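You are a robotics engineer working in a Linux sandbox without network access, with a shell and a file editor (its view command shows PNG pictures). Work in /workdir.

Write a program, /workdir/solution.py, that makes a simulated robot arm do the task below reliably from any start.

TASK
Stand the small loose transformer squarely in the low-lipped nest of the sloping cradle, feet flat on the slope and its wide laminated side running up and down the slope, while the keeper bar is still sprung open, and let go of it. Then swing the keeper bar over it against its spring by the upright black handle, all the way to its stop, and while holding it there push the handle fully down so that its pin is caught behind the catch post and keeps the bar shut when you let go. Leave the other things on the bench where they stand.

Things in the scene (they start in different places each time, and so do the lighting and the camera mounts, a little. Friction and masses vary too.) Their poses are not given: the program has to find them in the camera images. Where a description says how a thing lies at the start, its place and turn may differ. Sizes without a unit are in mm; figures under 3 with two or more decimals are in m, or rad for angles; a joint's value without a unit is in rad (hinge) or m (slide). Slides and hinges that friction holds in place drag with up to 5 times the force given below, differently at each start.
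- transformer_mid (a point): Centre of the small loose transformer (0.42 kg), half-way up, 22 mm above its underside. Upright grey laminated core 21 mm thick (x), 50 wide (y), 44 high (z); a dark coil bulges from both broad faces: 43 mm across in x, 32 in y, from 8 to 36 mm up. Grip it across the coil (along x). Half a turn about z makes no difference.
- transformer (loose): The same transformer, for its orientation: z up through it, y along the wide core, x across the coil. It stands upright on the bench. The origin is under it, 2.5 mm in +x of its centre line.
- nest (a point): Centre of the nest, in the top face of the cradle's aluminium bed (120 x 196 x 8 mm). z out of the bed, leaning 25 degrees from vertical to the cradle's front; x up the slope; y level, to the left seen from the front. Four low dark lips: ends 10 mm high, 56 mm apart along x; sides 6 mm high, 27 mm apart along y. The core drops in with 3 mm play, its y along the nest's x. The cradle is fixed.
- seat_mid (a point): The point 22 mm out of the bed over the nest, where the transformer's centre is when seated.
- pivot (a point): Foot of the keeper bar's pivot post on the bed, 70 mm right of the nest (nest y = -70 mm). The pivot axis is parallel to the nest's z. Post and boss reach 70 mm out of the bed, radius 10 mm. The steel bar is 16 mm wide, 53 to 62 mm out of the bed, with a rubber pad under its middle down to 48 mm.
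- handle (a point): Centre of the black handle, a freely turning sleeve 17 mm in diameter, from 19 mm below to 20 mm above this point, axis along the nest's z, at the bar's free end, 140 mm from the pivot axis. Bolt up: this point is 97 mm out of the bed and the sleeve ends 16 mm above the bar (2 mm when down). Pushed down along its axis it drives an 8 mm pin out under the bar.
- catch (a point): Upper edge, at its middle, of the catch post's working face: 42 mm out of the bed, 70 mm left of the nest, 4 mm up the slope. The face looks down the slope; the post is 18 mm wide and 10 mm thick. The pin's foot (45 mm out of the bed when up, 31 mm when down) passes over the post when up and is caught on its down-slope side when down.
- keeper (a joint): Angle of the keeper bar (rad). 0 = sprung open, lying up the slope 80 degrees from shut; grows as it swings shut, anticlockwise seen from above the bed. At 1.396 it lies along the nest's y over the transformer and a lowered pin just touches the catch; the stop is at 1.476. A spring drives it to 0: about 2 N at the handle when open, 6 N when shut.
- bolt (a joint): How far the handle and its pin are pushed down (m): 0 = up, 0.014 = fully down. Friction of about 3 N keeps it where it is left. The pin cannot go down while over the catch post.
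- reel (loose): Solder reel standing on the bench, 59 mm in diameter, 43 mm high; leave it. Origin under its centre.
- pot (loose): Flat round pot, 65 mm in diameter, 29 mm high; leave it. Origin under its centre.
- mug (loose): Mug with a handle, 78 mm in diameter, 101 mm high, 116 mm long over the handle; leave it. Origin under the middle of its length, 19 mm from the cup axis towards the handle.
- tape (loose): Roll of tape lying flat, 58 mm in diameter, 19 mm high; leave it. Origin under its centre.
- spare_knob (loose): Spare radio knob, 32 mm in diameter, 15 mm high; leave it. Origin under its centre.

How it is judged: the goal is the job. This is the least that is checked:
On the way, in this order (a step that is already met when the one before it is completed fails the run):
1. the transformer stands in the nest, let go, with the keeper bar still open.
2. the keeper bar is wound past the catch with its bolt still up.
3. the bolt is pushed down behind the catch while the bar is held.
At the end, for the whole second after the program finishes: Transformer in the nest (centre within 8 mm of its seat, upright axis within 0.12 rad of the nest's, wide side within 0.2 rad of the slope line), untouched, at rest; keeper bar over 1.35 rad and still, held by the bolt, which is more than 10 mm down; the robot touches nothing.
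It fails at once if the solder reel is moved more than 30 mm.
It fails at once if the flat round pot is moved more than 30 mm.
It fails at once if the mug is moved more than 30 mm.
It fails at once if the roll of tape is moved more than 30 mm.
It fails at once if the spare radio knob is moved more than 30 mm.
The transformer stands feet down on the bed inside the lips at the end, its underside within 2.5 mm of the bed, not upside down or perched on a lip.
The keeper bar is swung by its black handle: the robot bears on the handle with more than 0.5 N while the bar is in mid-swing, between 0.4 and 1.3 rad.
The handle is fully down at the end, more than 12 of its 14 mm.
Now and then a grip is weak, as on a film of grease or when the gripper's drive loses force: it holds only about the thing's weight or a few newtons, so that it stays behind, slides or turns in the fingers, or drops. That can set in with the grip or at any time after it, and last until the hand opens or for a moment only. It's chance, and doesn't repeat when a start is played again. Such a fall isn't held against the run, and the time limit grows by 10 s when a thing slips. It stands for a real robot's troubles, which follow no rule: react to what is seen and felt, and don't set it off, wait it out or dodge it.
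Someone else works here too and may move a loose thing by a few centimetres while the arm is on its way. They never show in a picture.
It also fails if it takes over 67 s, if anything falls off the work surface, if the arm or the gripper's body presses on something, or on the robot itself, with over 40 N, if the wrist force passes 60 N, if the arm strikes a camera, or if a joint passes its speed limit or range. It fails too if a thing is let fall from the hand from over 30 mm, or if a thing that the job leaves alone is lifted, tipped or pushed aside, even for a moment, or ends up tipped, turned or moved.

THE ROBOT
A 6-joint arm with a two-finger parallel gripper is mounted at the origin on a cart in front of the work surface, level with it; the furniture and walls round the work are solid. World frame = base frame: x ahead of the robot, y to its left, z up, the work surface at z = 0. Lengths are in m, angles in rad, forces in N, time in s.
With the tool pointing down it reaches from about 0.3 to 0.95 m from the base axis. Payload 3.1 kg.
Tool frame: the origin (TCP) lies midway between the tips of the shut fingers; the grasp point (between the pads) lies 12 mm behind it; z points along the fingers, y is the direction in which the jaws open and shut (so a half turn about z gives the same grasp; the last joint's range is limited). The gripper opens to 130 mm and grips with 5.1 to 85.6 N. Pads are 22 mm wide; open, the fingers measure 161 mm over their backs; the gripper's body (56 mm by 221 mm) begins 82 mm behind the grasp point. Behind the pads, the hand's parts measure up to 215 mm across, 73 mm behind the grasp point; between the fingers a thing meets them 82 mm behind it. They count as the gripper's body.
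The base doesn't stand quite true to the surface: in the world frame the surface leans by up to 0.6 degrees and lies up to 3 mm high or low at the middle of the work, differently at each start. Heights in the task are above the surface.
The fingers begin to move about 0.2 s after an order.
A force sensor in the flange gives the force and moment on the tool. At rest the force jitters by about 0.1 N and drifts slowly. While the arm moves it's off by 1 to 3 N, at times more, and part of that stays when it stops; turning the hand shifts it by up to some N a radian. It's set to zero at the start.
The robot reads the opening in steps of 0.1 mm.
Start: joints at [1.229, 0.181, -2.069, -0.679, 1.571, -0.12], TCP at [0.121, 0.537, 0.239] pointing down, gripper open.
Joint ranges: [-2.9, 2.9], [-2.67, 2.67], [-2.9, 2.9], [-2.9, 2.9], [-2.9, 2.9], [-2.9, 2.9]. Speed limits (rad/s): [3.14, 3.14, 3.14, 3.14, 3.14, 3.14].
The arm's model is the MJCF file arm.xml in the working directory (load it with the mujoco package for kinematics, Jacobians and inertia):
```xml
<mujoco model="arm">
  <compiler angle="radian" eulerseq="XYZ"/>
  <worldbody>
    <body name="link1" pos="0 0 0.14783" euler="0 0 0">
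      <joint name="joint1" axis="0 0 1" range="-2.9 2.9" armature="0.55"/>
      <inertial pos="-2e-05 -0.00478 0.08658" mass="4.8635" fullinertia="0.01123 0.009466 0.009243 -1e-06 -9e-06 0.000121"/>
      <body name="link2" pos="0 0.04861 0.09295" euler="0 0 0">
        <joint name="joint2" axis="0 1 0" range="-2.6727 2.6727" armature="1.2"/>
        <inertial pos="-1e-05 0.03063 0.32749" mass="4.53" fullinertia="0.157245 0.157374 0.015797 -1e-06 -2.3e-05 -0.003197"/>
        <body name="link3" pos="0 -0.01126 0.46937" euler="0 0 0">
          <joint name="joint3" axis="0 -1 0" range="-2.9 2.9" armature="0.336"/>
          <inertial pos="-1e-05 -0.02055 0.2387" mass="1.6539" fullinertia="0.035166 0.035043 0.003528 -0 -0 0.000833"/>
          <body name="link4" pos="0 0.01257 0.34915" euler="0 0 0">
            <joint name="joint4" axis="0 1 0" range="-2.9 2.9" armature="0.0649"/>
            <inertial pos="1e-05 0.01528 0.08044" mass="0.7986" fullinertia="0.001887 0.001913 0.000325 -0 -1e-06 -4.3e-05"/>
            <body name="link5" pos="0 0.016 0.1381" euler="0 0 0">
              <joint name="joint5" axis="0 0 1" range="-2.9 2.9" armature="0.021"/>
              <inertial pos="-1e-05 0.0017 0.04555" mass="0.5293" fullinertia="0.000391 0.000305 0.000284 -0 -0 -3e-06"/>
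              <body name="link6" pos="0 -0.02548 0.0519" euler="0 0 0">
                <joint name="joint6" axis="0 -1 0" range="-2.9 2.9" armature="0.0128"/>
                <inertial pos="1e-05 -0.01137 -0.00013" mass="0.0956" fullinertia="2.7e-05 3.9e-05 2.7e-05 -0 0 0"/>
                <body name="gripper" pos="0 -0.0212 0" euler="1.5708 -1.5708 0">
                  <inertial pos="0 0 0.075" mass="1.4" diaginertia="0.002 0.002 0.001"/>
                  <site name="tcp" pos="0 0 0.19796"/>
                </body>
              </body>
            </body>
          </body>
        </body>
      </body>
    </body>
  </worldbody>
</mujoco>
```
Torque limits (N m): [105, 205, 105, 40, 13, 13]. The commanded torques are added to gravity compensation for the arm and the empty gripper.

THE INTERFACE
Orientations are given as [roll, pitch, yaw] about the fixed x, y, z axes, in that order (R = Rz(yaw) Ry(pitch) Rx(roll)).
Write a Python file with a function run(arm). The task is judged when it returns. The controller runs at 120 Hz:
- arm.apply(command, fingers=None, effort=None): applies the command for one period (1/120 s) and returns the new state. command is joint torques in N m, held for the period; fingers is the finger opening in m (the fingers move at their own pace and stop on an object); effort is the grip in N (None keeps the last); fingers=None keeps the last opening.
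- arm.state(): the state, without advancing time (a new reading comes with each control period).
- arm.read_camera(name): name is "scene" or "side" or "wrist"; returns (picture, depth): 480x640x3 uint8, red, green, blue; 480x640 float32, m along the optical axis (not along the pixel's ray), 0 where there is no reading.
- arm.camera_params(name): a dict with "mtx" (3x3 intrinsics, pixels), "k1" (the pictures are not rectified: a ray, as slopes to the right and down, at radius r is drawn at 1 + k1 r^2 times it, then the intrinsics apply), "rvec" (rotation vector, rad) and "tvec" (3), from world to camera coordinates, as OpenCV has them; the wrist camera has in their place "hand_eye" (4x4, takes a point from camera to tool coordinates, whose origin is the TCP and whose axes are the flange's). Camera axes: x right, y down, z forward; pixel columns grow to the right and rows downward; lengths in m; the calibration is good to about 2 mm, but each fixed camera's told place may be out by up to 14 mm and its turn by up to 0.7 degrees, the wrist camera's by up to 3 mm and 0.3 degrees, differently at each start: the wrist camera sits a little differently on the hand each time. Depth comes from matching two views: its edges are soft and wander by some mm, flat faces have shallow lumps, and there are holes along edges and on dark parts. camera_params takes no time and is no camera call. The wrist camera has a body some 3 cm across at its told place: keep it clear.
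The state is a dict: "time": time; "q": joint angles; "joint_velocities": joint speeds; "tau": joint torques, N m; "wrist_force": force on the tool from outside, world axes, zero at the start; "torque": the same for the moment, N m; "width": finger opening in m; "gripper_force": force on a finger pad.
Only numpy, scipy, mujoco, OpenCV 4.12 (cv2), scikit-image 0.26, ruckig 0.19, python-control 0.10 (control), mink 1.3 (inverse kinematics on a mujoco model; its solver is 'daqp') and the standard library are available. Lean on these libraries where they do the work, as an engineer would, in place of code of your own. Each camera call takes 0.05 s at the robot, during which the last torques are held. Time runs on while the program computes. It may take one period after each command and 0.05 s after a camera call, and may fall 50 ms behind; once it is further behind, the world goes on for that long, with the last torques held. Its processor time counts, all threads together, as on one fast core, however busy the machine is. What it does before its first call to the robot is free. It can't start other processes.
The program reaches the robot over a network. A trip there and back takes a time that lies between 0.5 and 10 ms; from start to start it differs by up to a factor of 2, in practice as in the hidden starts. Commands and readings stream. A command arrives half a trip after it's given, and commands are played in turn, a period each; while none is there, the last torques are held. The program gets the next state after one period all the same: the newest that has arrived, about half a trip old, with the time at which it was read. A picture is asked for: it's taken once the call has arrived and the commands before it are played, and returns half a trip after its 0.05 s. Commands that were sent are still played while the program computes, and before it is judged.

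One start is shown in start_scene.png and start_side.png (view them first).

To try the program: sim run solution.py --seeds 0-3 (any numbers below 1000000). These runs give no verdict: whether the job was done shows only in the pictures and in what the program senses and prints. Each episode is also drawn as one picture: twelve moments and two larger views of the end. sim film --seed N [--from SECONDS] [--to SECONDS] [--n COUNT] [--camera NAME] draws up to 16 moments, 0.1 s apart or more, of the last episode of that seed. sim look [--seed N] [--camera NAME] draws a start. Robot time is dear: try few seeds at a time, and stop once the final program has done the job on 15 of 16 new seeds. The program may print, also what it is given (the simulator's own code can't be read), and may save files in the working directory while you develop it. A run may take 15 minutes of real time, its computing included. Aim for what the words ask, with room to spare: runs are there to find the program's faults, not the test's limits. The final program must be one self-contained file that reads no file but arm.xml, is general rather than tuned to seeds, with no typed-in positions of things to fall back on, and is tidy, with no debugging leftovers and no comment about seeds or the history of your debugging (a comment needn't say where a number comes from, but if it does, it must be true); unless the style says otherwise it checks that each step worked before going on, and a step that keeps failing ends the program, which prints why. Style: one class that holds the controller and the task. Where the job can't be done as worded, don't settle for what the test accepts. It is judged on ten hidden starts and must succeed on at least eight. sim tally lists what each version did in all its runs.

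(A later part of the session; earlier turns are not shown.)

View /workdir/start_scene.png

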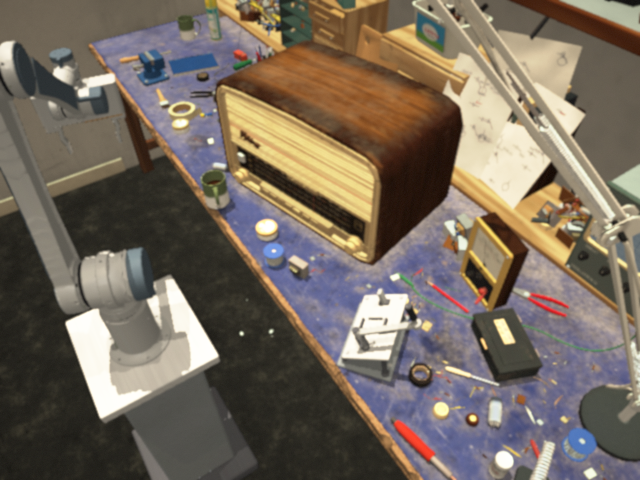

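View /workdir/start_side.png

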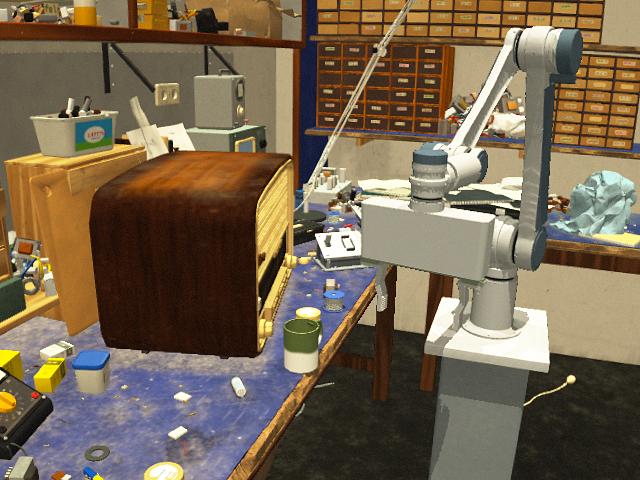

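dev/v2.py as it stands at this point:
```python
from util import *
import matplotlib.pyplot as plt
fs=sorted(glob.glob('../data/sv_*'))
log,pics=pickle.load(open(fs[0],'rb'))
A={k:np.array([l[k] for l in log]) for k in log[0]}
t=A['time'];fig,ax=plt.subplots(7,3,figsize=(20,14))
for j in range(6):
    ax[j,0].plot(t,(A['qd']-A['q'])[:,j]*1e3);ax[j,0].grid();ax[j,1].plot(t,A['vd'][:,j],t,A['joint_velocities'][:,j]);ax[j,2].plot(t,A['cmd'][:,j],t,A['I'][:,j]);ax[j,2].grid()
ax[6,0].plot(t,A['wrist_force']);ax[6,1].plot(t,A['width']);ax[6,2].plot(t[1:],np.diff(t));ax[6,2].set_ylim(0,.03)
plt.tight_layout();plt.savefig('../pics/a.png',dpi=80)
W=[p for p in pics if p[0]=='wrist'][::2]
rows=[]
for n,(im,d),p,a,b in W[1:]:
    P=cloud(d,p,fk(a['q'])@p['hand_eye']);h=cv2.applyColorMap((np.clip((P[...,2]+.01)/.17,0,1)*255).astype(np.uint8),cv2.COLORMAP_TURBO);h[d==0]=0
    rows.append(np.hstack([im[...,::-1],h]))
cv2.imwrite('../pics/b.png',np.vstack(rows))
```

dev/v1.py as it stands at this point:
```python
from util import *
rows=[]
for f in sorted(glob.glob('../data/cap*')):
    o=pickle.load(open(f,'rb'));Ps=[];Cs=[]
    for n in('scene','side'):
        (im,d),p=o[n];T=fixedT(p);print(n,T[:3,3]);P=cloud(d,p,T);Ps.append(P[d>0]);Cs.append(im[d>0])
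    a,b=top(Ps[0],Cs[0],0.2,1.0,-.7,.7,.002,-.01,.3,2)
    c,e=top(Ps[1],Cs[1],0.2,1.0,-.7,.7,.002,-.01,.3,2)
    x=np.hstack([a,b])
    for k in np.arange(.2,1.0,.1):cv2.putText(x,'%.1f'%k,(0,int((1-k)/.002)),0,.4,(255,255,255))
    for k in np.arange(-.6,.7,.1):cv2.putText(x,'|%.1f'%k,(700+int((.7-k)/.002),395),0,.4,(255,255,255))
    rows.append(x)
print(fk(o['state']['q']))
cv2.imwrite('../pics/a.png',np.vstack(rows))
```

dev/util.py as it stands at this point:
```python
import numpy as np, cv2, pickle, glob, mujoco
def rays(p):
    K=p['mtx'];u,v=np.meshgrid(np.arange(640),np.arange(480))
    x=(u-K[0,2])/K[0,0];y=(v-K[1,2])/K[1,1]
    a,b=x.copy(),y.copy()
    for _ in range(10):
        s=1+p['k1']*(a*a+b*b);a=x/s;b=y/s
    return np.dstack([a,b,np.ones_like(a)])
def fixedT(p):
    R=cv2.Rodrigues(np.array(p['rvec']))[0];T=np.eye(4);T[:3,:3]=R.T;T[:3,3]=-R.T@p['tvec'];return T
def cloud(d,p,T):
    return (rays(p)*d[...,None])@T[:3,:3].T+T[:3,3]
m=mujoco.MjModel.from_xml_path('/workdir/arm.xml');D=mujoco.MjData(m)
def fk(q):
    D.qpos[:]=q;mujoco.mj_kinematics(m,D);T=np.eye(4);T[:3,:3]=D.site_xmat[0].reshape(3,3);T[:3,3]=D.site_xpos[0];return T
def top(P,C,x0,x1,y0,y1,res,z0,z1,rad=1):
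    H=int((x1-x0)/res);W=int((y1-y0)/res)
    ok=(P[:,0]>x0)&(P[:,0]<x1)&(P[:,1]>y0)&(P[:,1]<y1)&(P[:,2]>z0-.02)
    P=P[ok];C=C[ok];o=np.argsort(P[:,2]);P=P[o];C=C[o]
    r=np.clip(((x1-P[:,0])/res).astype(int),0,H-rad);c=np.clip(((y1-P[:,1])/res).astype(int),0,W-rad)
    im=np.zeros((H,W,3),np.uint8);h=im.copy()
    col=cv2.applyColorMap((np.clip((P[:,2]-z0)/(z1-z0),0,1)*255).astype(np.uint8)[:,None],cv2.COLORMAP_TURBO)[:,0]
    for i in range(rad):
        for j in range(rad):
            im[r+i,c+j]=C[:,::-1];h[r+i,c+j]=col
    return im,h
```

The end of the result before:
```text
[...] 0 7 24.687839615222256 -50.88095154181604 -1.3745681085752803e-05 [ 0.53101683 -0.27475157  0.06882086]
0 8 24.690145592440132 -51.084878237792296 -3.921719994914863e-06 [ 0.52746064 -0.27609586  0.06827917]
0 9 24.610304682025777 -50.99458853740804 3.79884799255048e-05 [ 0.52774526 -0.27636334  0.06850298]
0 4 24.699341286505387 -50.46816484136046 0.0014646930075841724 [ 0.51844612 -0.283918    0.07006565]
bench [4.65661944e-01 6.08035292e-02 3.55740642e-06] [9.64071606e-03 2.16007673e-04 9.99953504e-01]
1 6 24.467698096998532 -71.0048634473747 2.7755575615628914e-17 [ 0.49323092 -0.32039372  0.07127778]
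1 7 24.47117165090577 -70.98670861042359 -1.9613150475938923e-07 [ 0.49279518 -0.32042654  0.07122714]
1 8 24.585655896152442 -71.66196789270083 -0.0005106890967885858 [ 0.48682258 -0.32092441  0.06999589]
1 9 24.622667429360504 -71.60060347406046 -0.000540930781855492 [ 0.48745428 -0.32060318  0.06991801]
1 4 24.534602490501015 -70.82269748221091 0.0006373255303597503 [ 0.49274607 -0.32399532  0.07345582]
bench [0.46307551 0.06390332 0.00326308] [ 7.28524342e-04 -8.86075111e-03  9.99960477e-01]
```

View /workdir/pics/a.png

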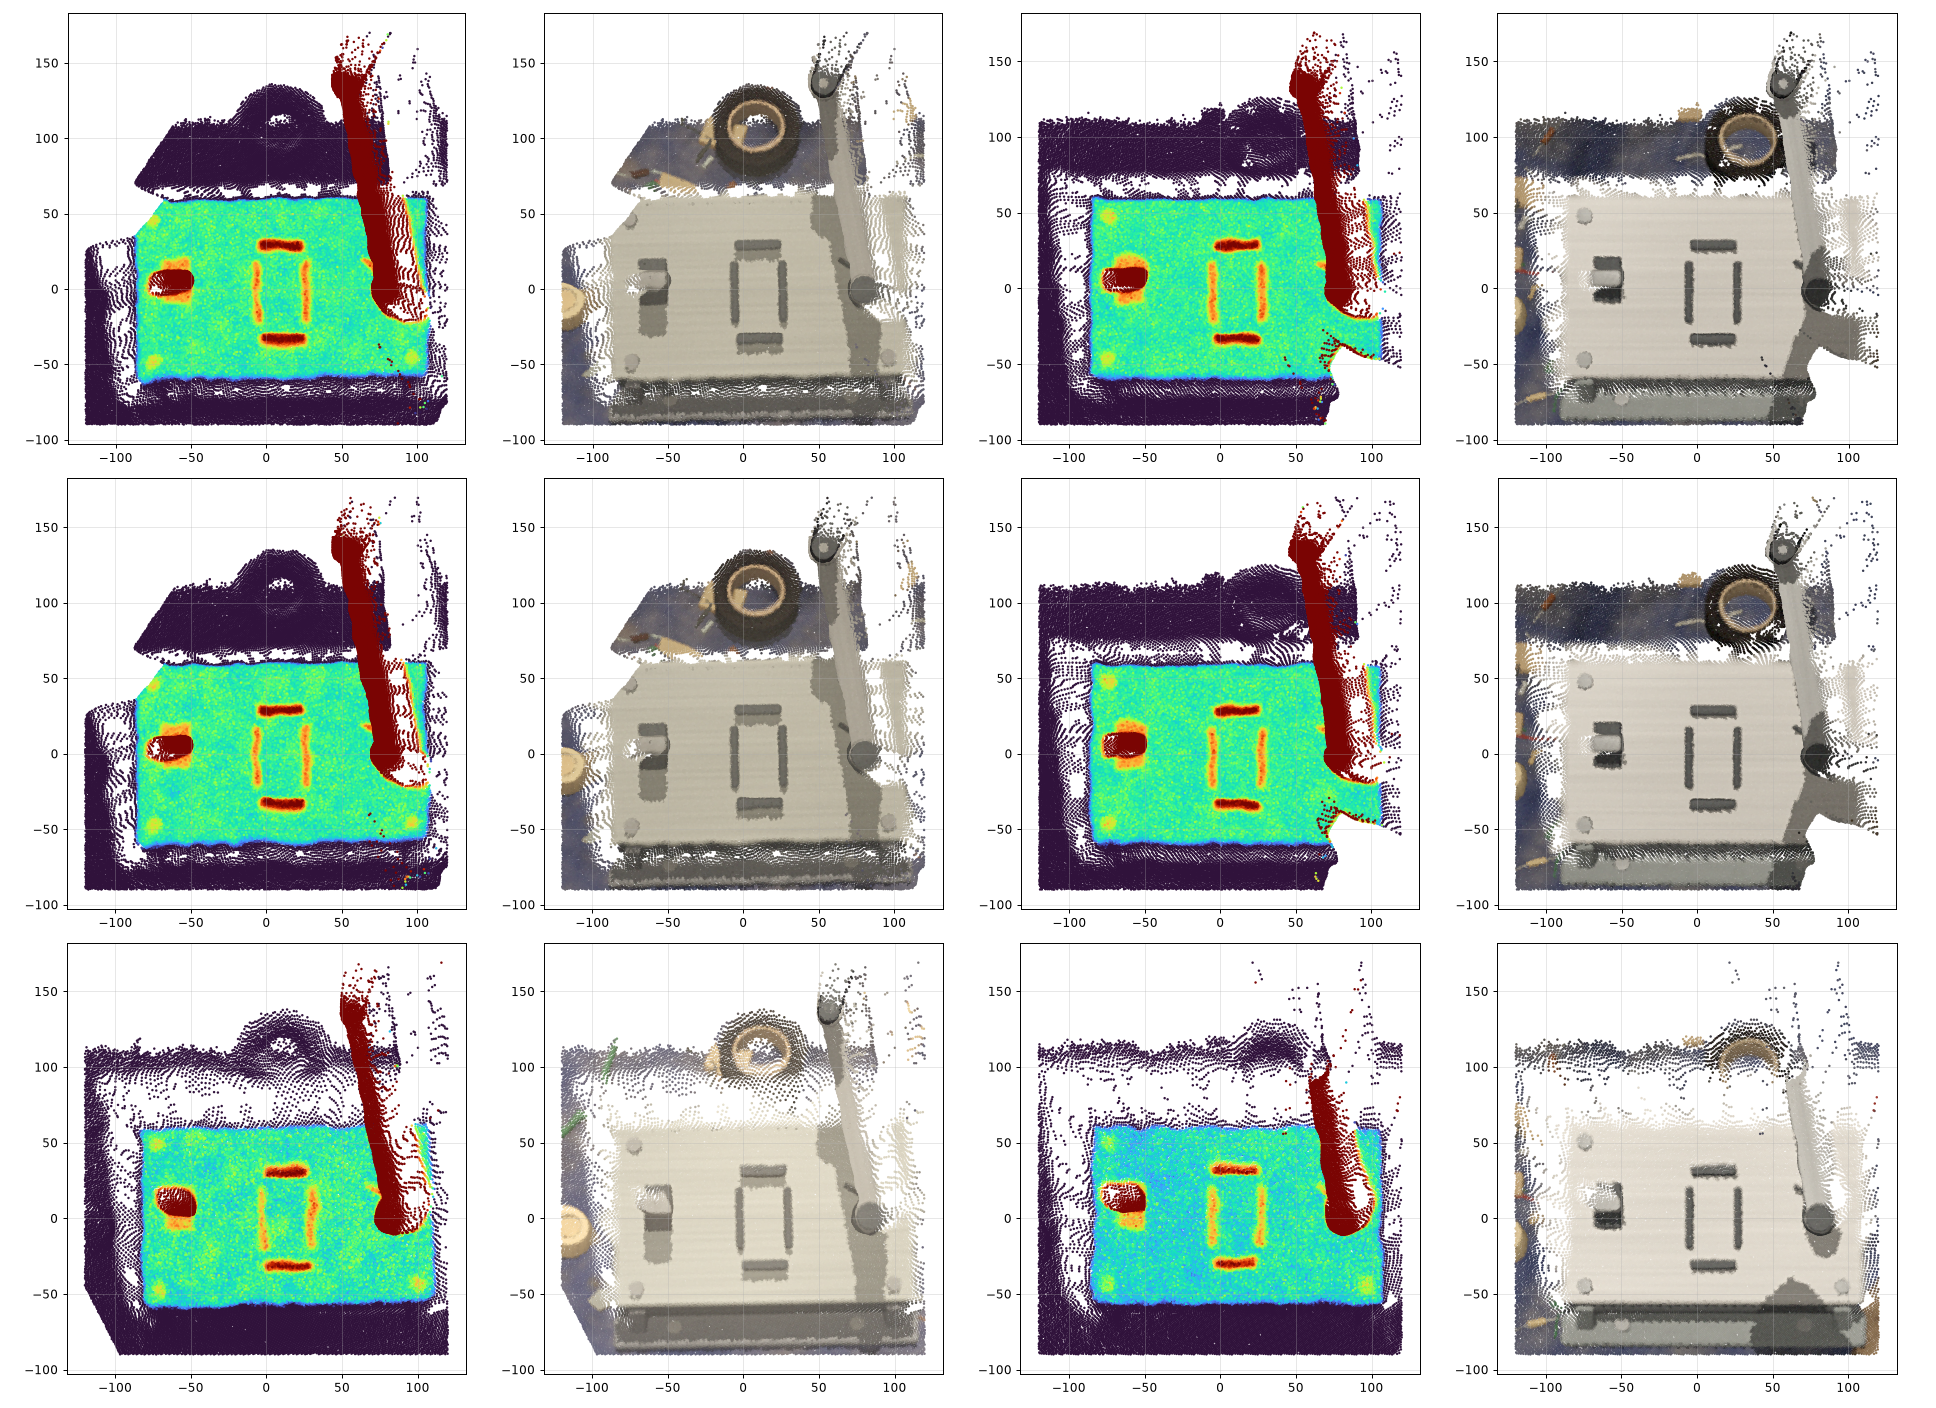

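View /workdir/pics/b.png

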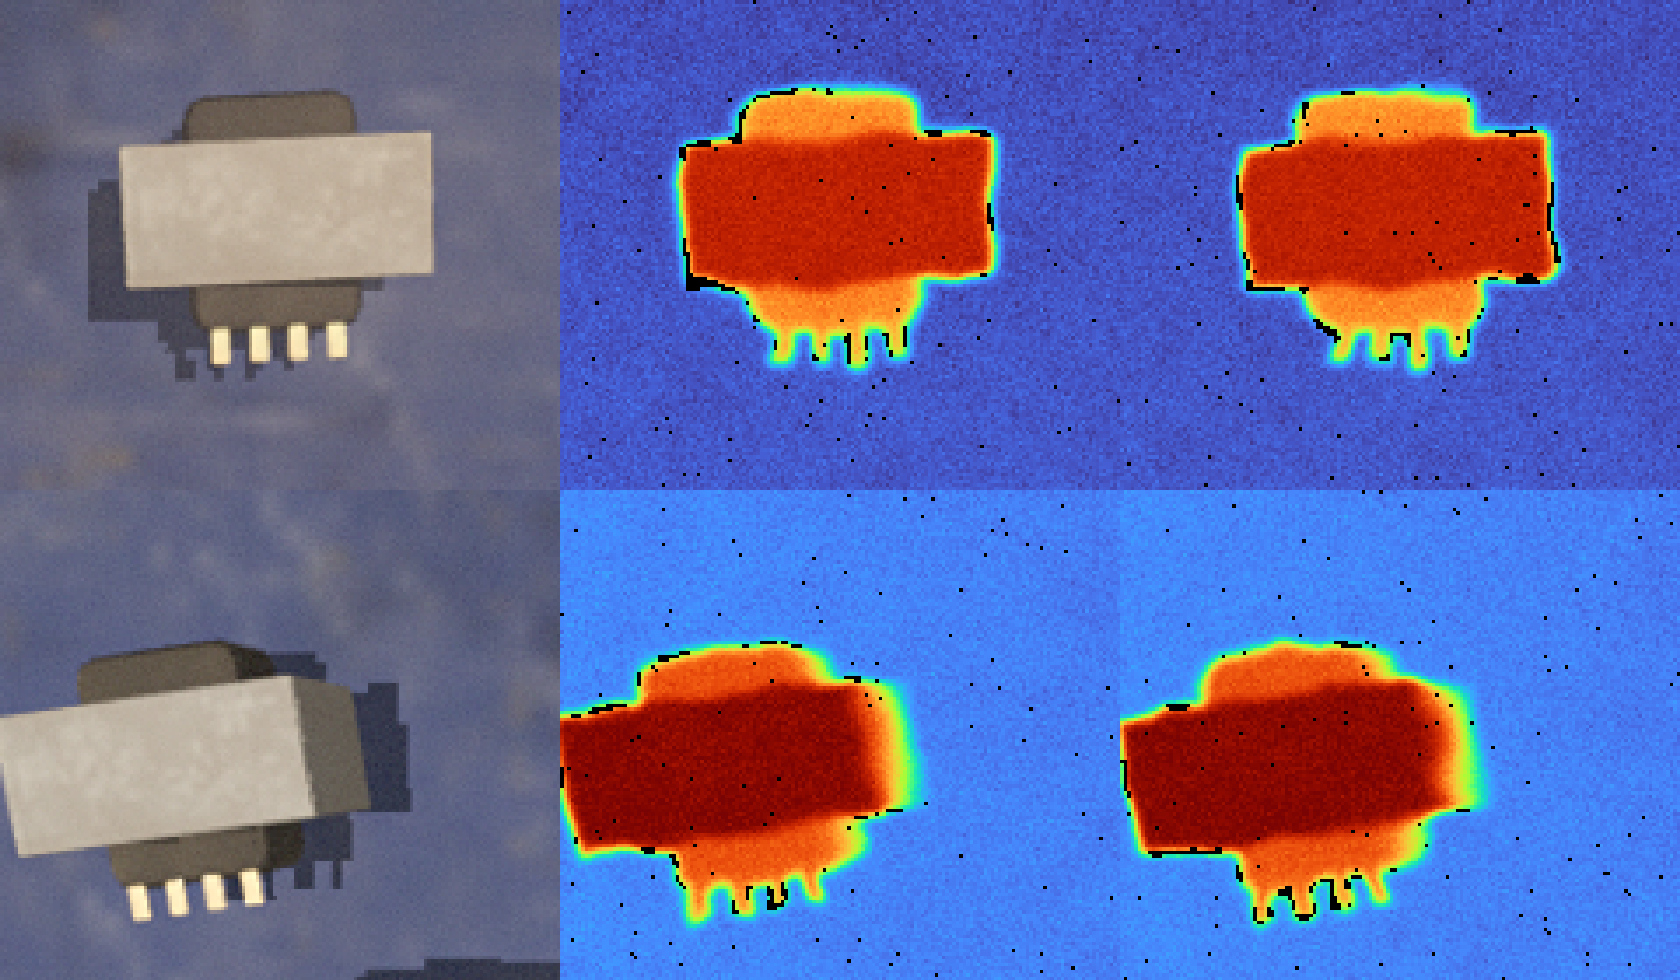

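```bash
cd /workdir/dev; cat > v6.py <<'E'
from util import *
import matplotlib.pyplot as plt
log,pics=pickle.load(open(sorted(glob.glob('../data/sv_*'))[0],'rb'))
A={k:np.array([l[k] for l in log]) for k in log[0]}
t=A['time'];v=A['joint_velocities'];iv=np.vstack([np.zeros(6),np.cumsum((v[1:]+v[:-1])/2*np.diff(t)[:,None],0)])
fig,ax=plt.subplots(4,2,figsize=(18,11));ax=ax.flat
for j in range(6):ax[j].plot(t,(A['q']-A['q'][0]-iv)[:,j]*1e3);ax[j].grid()
ax[6].plot(t,A['wrist_force']);ax[7].plot(t,A['torque'])
plt.tight_layout();plt.savefig('../pics/a.png',dpi=75)
E
python v6.py
```

View /workdir/pics/a.png

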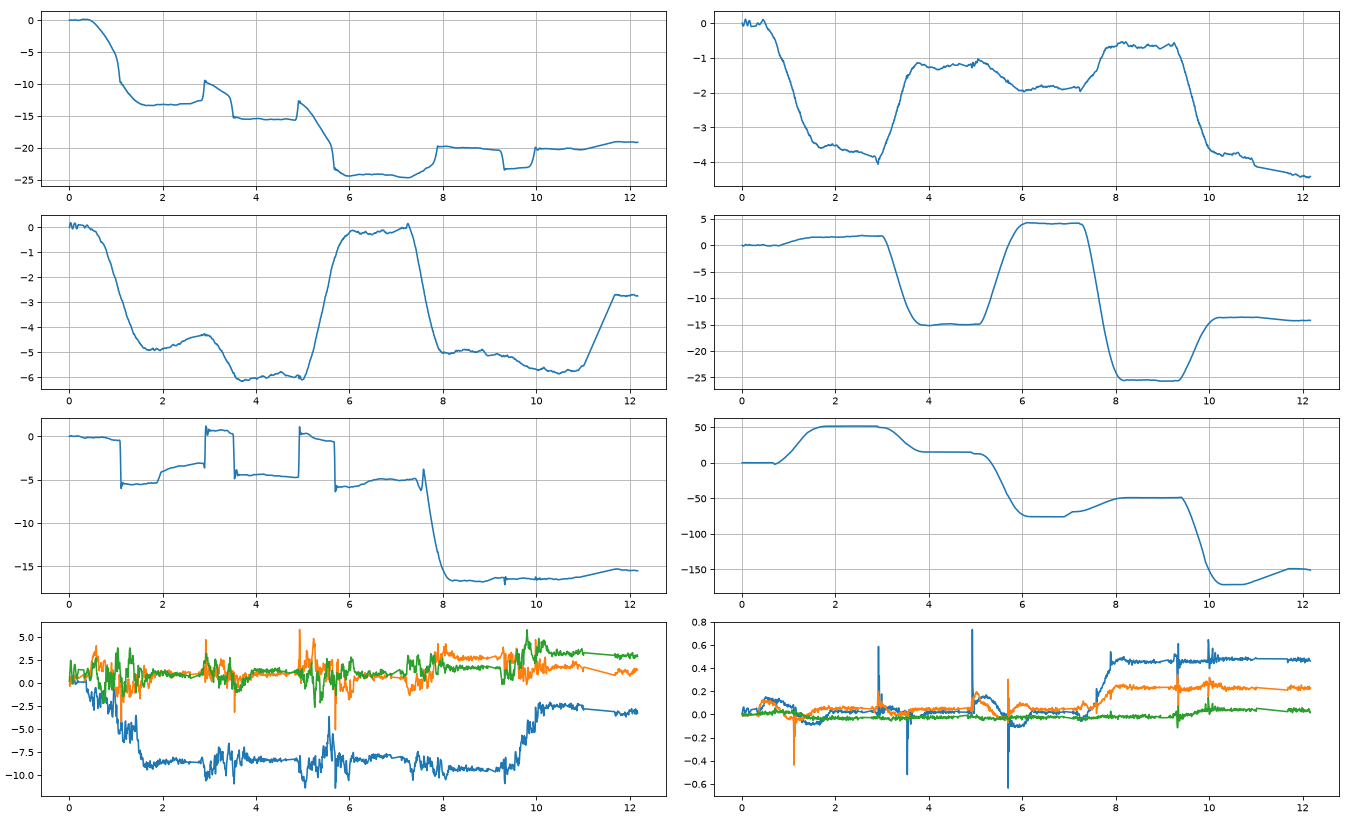

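```bash
cd /workdir/dev; cat > fake.py <<'E'
import numpy as np, mujoco, re, collections
class Fake:
    def __init__(s,lat=.005,fs=1.,q0=[1.229,.181,-2.069,-.679,1.571,-.12]):
        x=open('/workdir/arm.xml').read()
        fr=np.array([1.9,4.7,3.44,1.2,.29,.286])*fs;dm=[2.1,2.2,1.53,.67,.65,.59];bl=[.0018,.002,.002,.002,.0028,.002]
        for j in range(6):
            x=re.sub(r'(<joint name="joint%d" axis="([^"]*)"[^/]*)/>'%(j+1),lambda k:f'{k[1]} frictionloss="{fr[j]}" damping="{dm[j]}" solreffriction="0.004 1" solimpfriction="0.99 0.999 0.001"/><joint axis="{k[2]}" range="-{bl[j]} {bl[j]}" armature="0.001" damping="0.05" solreflimit="0.004 1"/>',x)
        s.m=mujoco.MjModel.from_xml_string(x);s.m.opt.timestep=1/960;s.m.opt.integrator=3;s.d=mujoco.MjData(s.m);s.g=mujoco.MjData(s.m)
        s.d.qpos[::2]=q0;s.n=int(round(lat*960));s.buf=collections.deque([np.zeros(6)]*s.n);s.rng=np.random.default_rng(0);s.F=np.zeros(3);s.ext=None
        for _ in range(60):s.apply(np.zeros(6))
    def state(s):
        return dict(time=s.d.time,q=s.d.qpos[::2]+s.d.qpos[1::2],joint_velocities=s.d.qvel[::2]+s.rng.normal(0,.002,6),wrist_force=s.F.copy(),torque=np.zeros(3),width=.13,gripper_force=0.)
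    def apply(s,t,fingers=None,effort=None):
        s.g.qpos[:]=s.d.qpos;mujoco.mj_forward(s.m,s.g)
        for _ in range(8):
            s.buf.append(np.array(t));s.d.qfrc_applied[:]=0;s.d.qfrc_applied[::2]=s.buf.popleft()+s.g.qfrc_bias[::2]
            if s.ext:
                s.F=s.ext(s.d.site_xpos[0]);mujoco.mj_applyFT(s.m,s.d,s.F,np.zeros(3),s.d.site_xpos[0],7,s.d.qfrc_applied)
            mujoco.mj_step(s.m,s.d)
        return s.state()
E
cat > tune.py <<'E'
from util import *
from fake import Fake
import matplotlib.pyplot as plt, survey, os
os.chdir('..')
m.opt.gravity[:]=0
FC=np.array([1.9,4.7,3.44,1.2,.29,.286]);FV=np.array([2.1,2.2,1.53,.67,.65,.59])
def trial(lat,fs,kp,kd,ex,lam,v0,fc,ki):
    f=Fake(lat,fs);c=survey.C.__new__(survey.C);import io,contextlib
    with contextlib.redirect_stdout(io.StringIO()):c.__init__(f)
    L=[];I=np.zeros(6);M=np.zeros((6,6))
    def step(q,v,a):
        st=c.s;D.qpos[:]=st['q'];D.qvel[:]=v;mujoco.mj_forward(m,D);mujoco.mj_fullM(m,D,M)
        e=q-st['q']-v*.008;ed=v-st['joint_velocities']
        P=M@(kp*e)+ex*e
        I[:]=np.clip(I+ki*P/120,-.4*FC,.4*FC)
        tau=M@(a+kd*ed)+P+D.qfrc_bias+FV*v+fc*FC*np.tanh((v+a*.01+lam*e)/v0)+I
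        c.s=f.apply(tau);L.append(np.r_[(fk(q)[:3,3]-fk(c.s['q'])[:3,3])*1e3,(q-c.s['q'])*1e3])
    c.step=step;dn=survey.down
    for p,R,T in [((.4,.17,.25),dn(0),1.3),((.42,.17,.1),dn(-1.2),1.2),((.42,.17,.02),dn(-1.2),.8),((.50,-.27,.15),dn(-1,(-.36,-.2,0)),1.6),((.51,-.285,.11),dn(-1,(-.36,-.2,0)),1.2),((.512,-.285,.11),dn(-1,(-.36,-.2,0)),.4)]:
        c.go(c.ik(p,R,c.q),T);c.hold(.5)
    f.ext=lambda p:np.array([4,4,-4.]);c.hold(1)
    return np.array(L)
sets=[(400,30,np.array([0,0,0,20,12,12]),6,.02,.85,3),(500,32,np.array([0,0,0,40,20,15]),8,.015,.85,4),(600,36,np.array([0,0,0,60,25,20]),8,.01,.85,4)]
fig,ax=plt.subplots(len(sets)*2,3,figsize=(20,14))
for i,s in enumerate(sets):
    for j,(lat,fs) in enumerate([(.002,1),(.012,1),(.018,.8)]):
        L=trial(lat,fs,*s);t=np.arange(len(L))/120
        ax[2*i,j].plot(t,L[:,:3]);ax[2*i,j].set_ylim(-4,4);ax[2*i,j].grid();ax[2*i+1,j].plot(t,L[:,3:]);ax[2*i+1,j].set_ylim(-15,15)
plt.tight_layout();plt.savefig('pics/a.png',dpi=80)
E
python tune.py
```

View /workdir/pics/a.png

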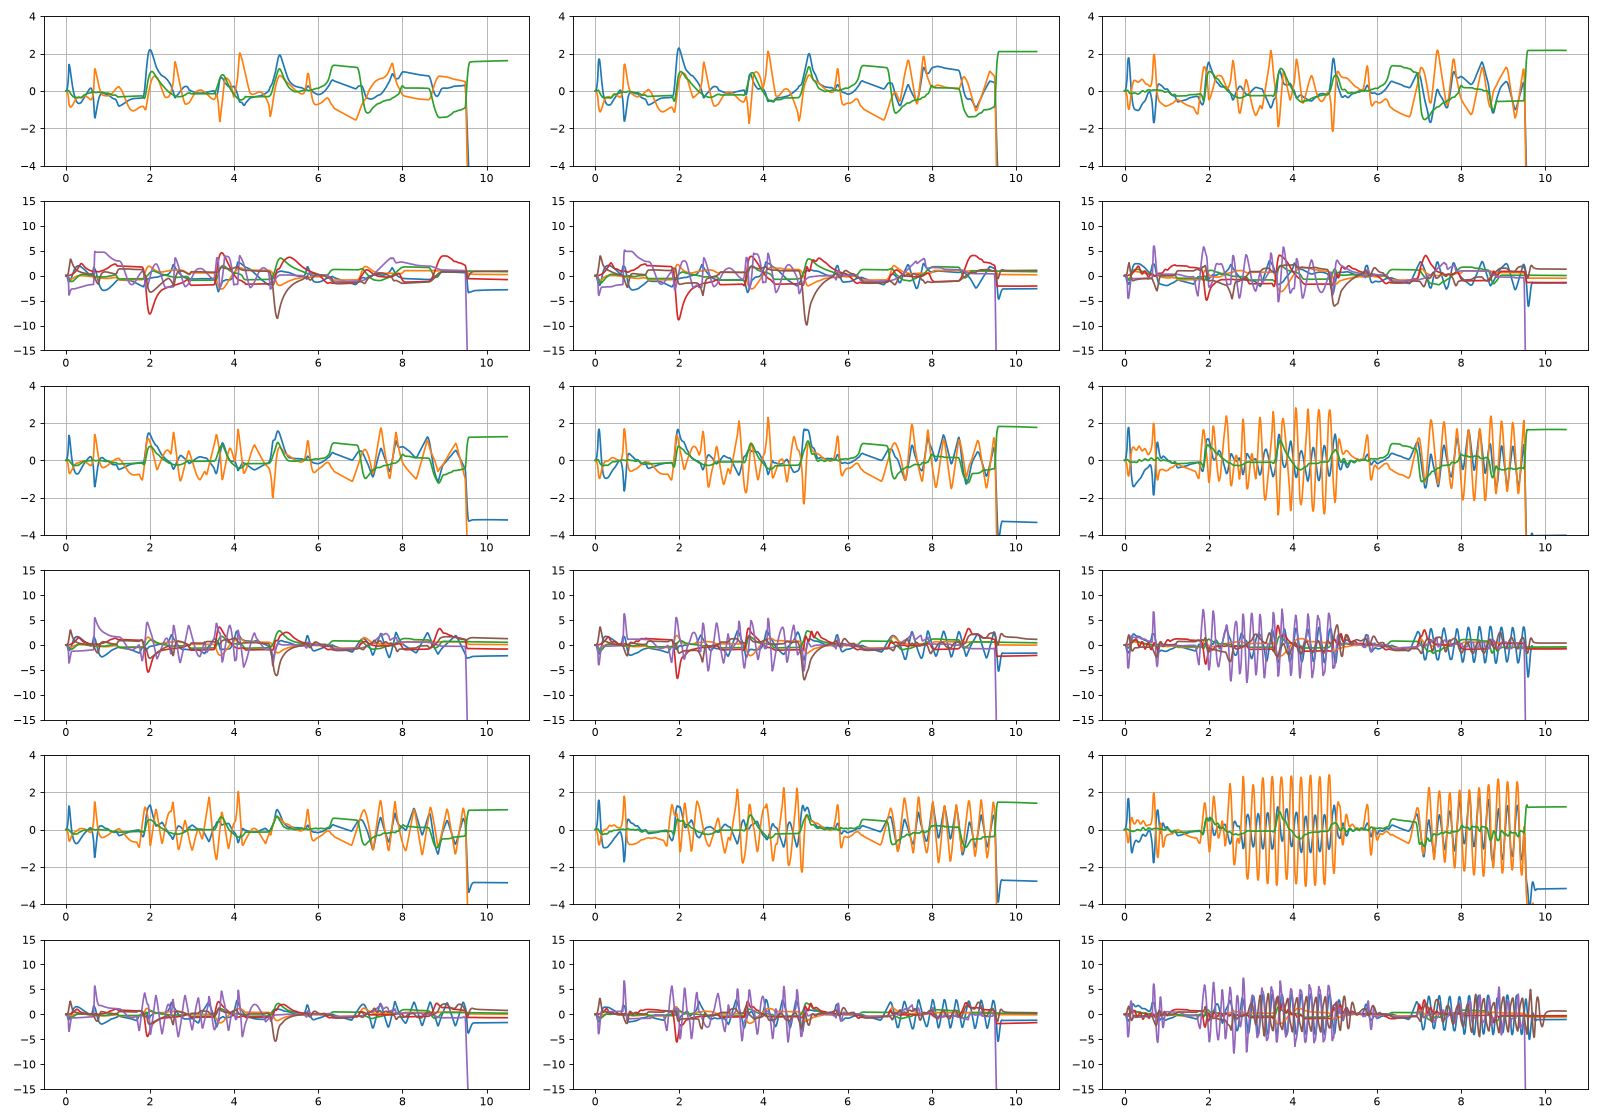

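```bash
cd /workdir/dev; python - <<'E'
s=open('tune.py').read()
s=s.replace("def trial(lat,fs,kp,kd,ex,lam,v0,fc,ki):","def trial(lat,fs,kp,kd,ex,lam,v0,fc,ki,al,exd):").replace("L=[];I=","qh=c.s['q'].copy();L=[];I=")
s=s.replace("e=q-st['q']-v*.008;","qh[:]+=st['joint_velocities']/120;qh[:]=st['q']+np.clip((qh-st['q'])*(1-al/120),-.004,.004);e=q-qh-v*.008;")
s=s.replace("I[:]=np.clip(I+ki*P/120,-.4*FC,.4*FC)","I[:]=np.clip(I+ki*P/120,-np.array([4,4,4,2,1.5,.3]),np.array([4,4,4,2,1.5,.3]))").replace("+FV*v+","+FV*v+exd*ed+")
i=s.index('sets=');j=s.index('fig,ax')
s=s[:i]+"""z=np.array([0,0,0,1,.5,0])
sets=[(500,34,np.array([0,0,0,50,25,15]),5,.02,.85,3,4,z),(600,38,np.array([0,0,0,80,35,15]),4,.015,.85,3,3,z),(700,38,np.array([0,0,0,100,45,20]),2,.01,.9,4,3,z*1.5)]
"""+s[j:]
open('tune.py','w').write(s)
E
python tune.py
```

View /workdir/pics/a.png

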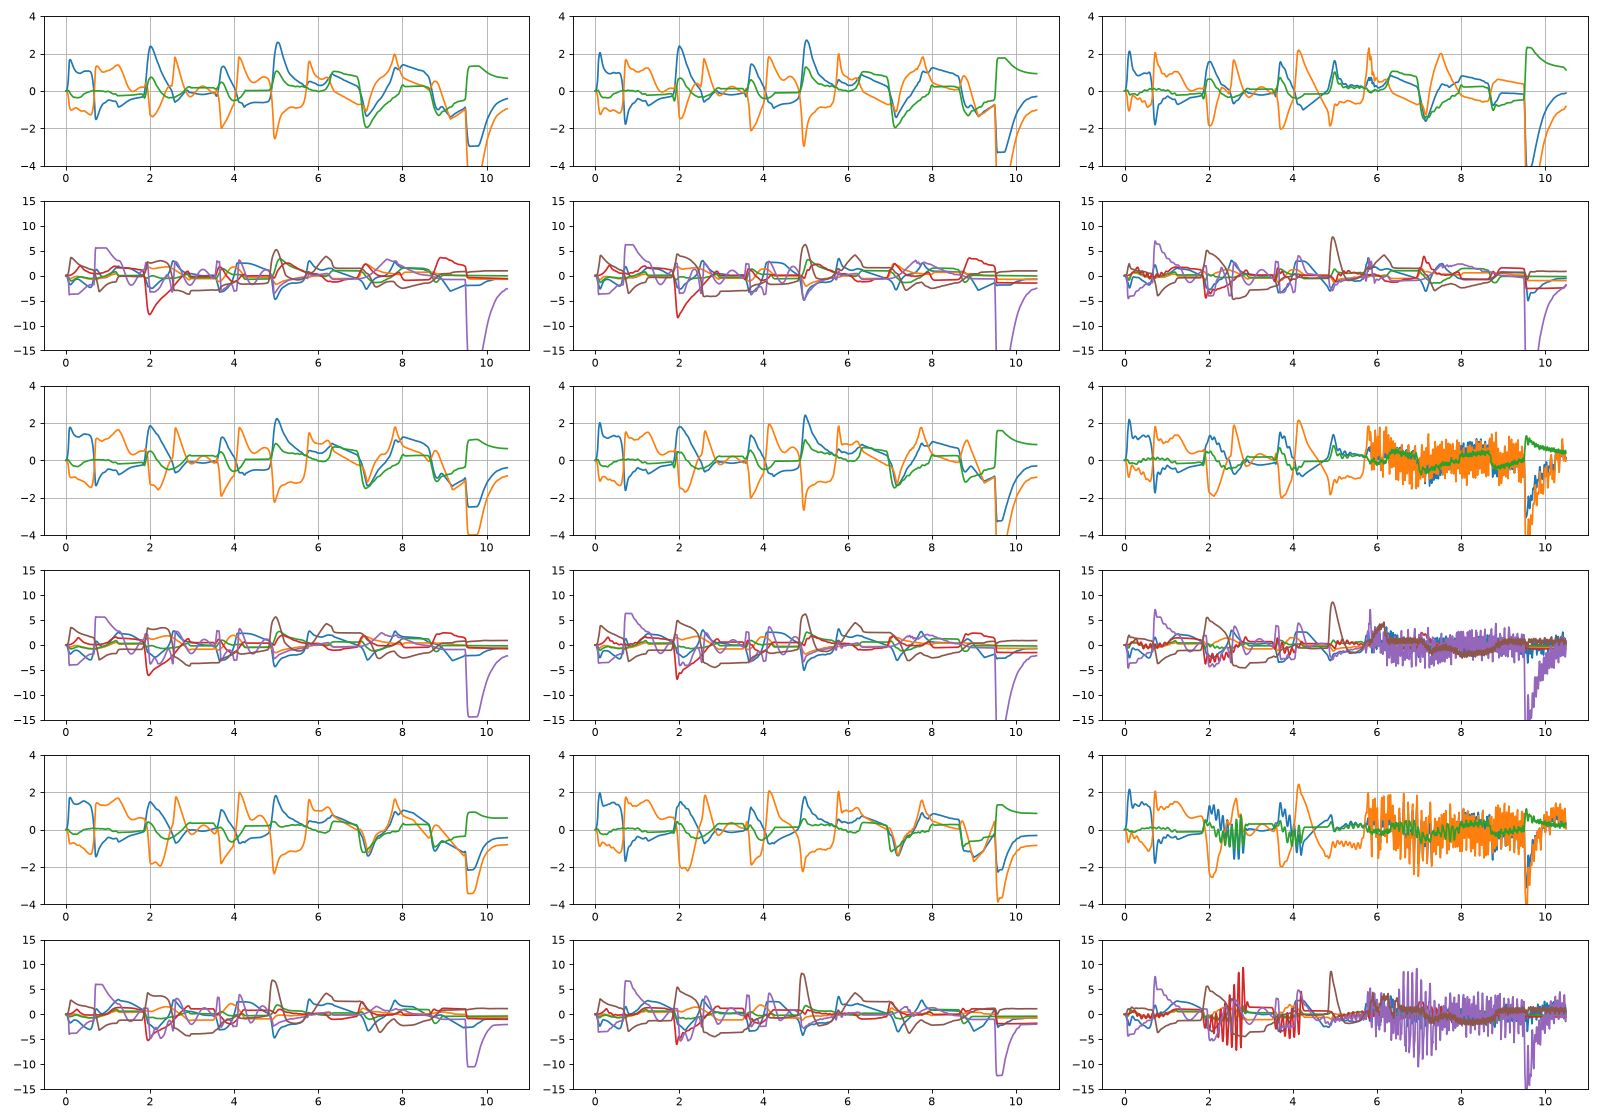

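```bash
cd /workdir/dev; python - <<'E'
s=open('tune.py').read()
s=s.replace("np.tanh((v+a*.01+lam*e)/v0)","np.clip((v+a*.01)/v0+e/lam,-1,1)")
i=s.index('sets=');j=s.index('fig,ax')
s=s[:i]+"""z=np.array([0,0,0,1,.5,0])
sets=[(500,33,np.array([0,0,0,50,25,15]),.003,.004,.9,3,4,z),(500,33,np.array([0,0,0,50,25,15]),.0015,.003,.9,2,5,z),(500,33,np.array([0,0,0,50,25,15]),np.array([2,1,1,1.5,3,2])*1e-3,.003,.85,1.5,8,z)]
"""+s[j:]
open('tune.py','w').write(s)
E
python tune.py
```

View /workdir/pics/a.png

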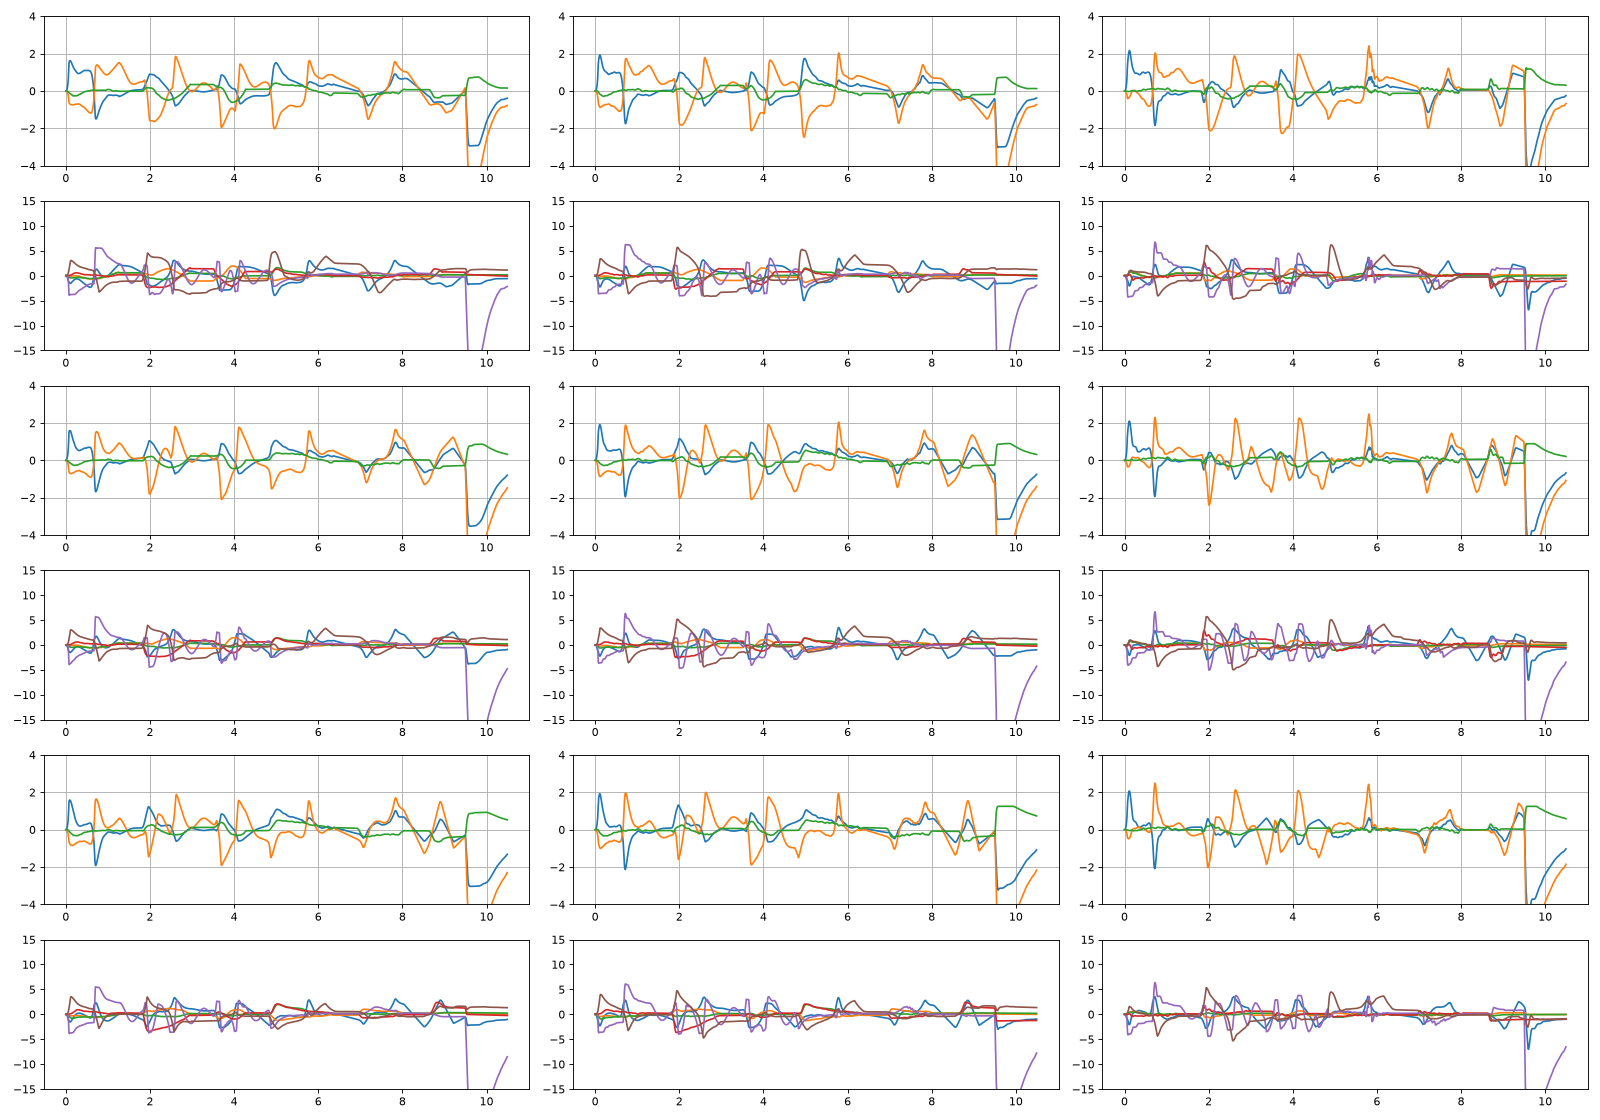

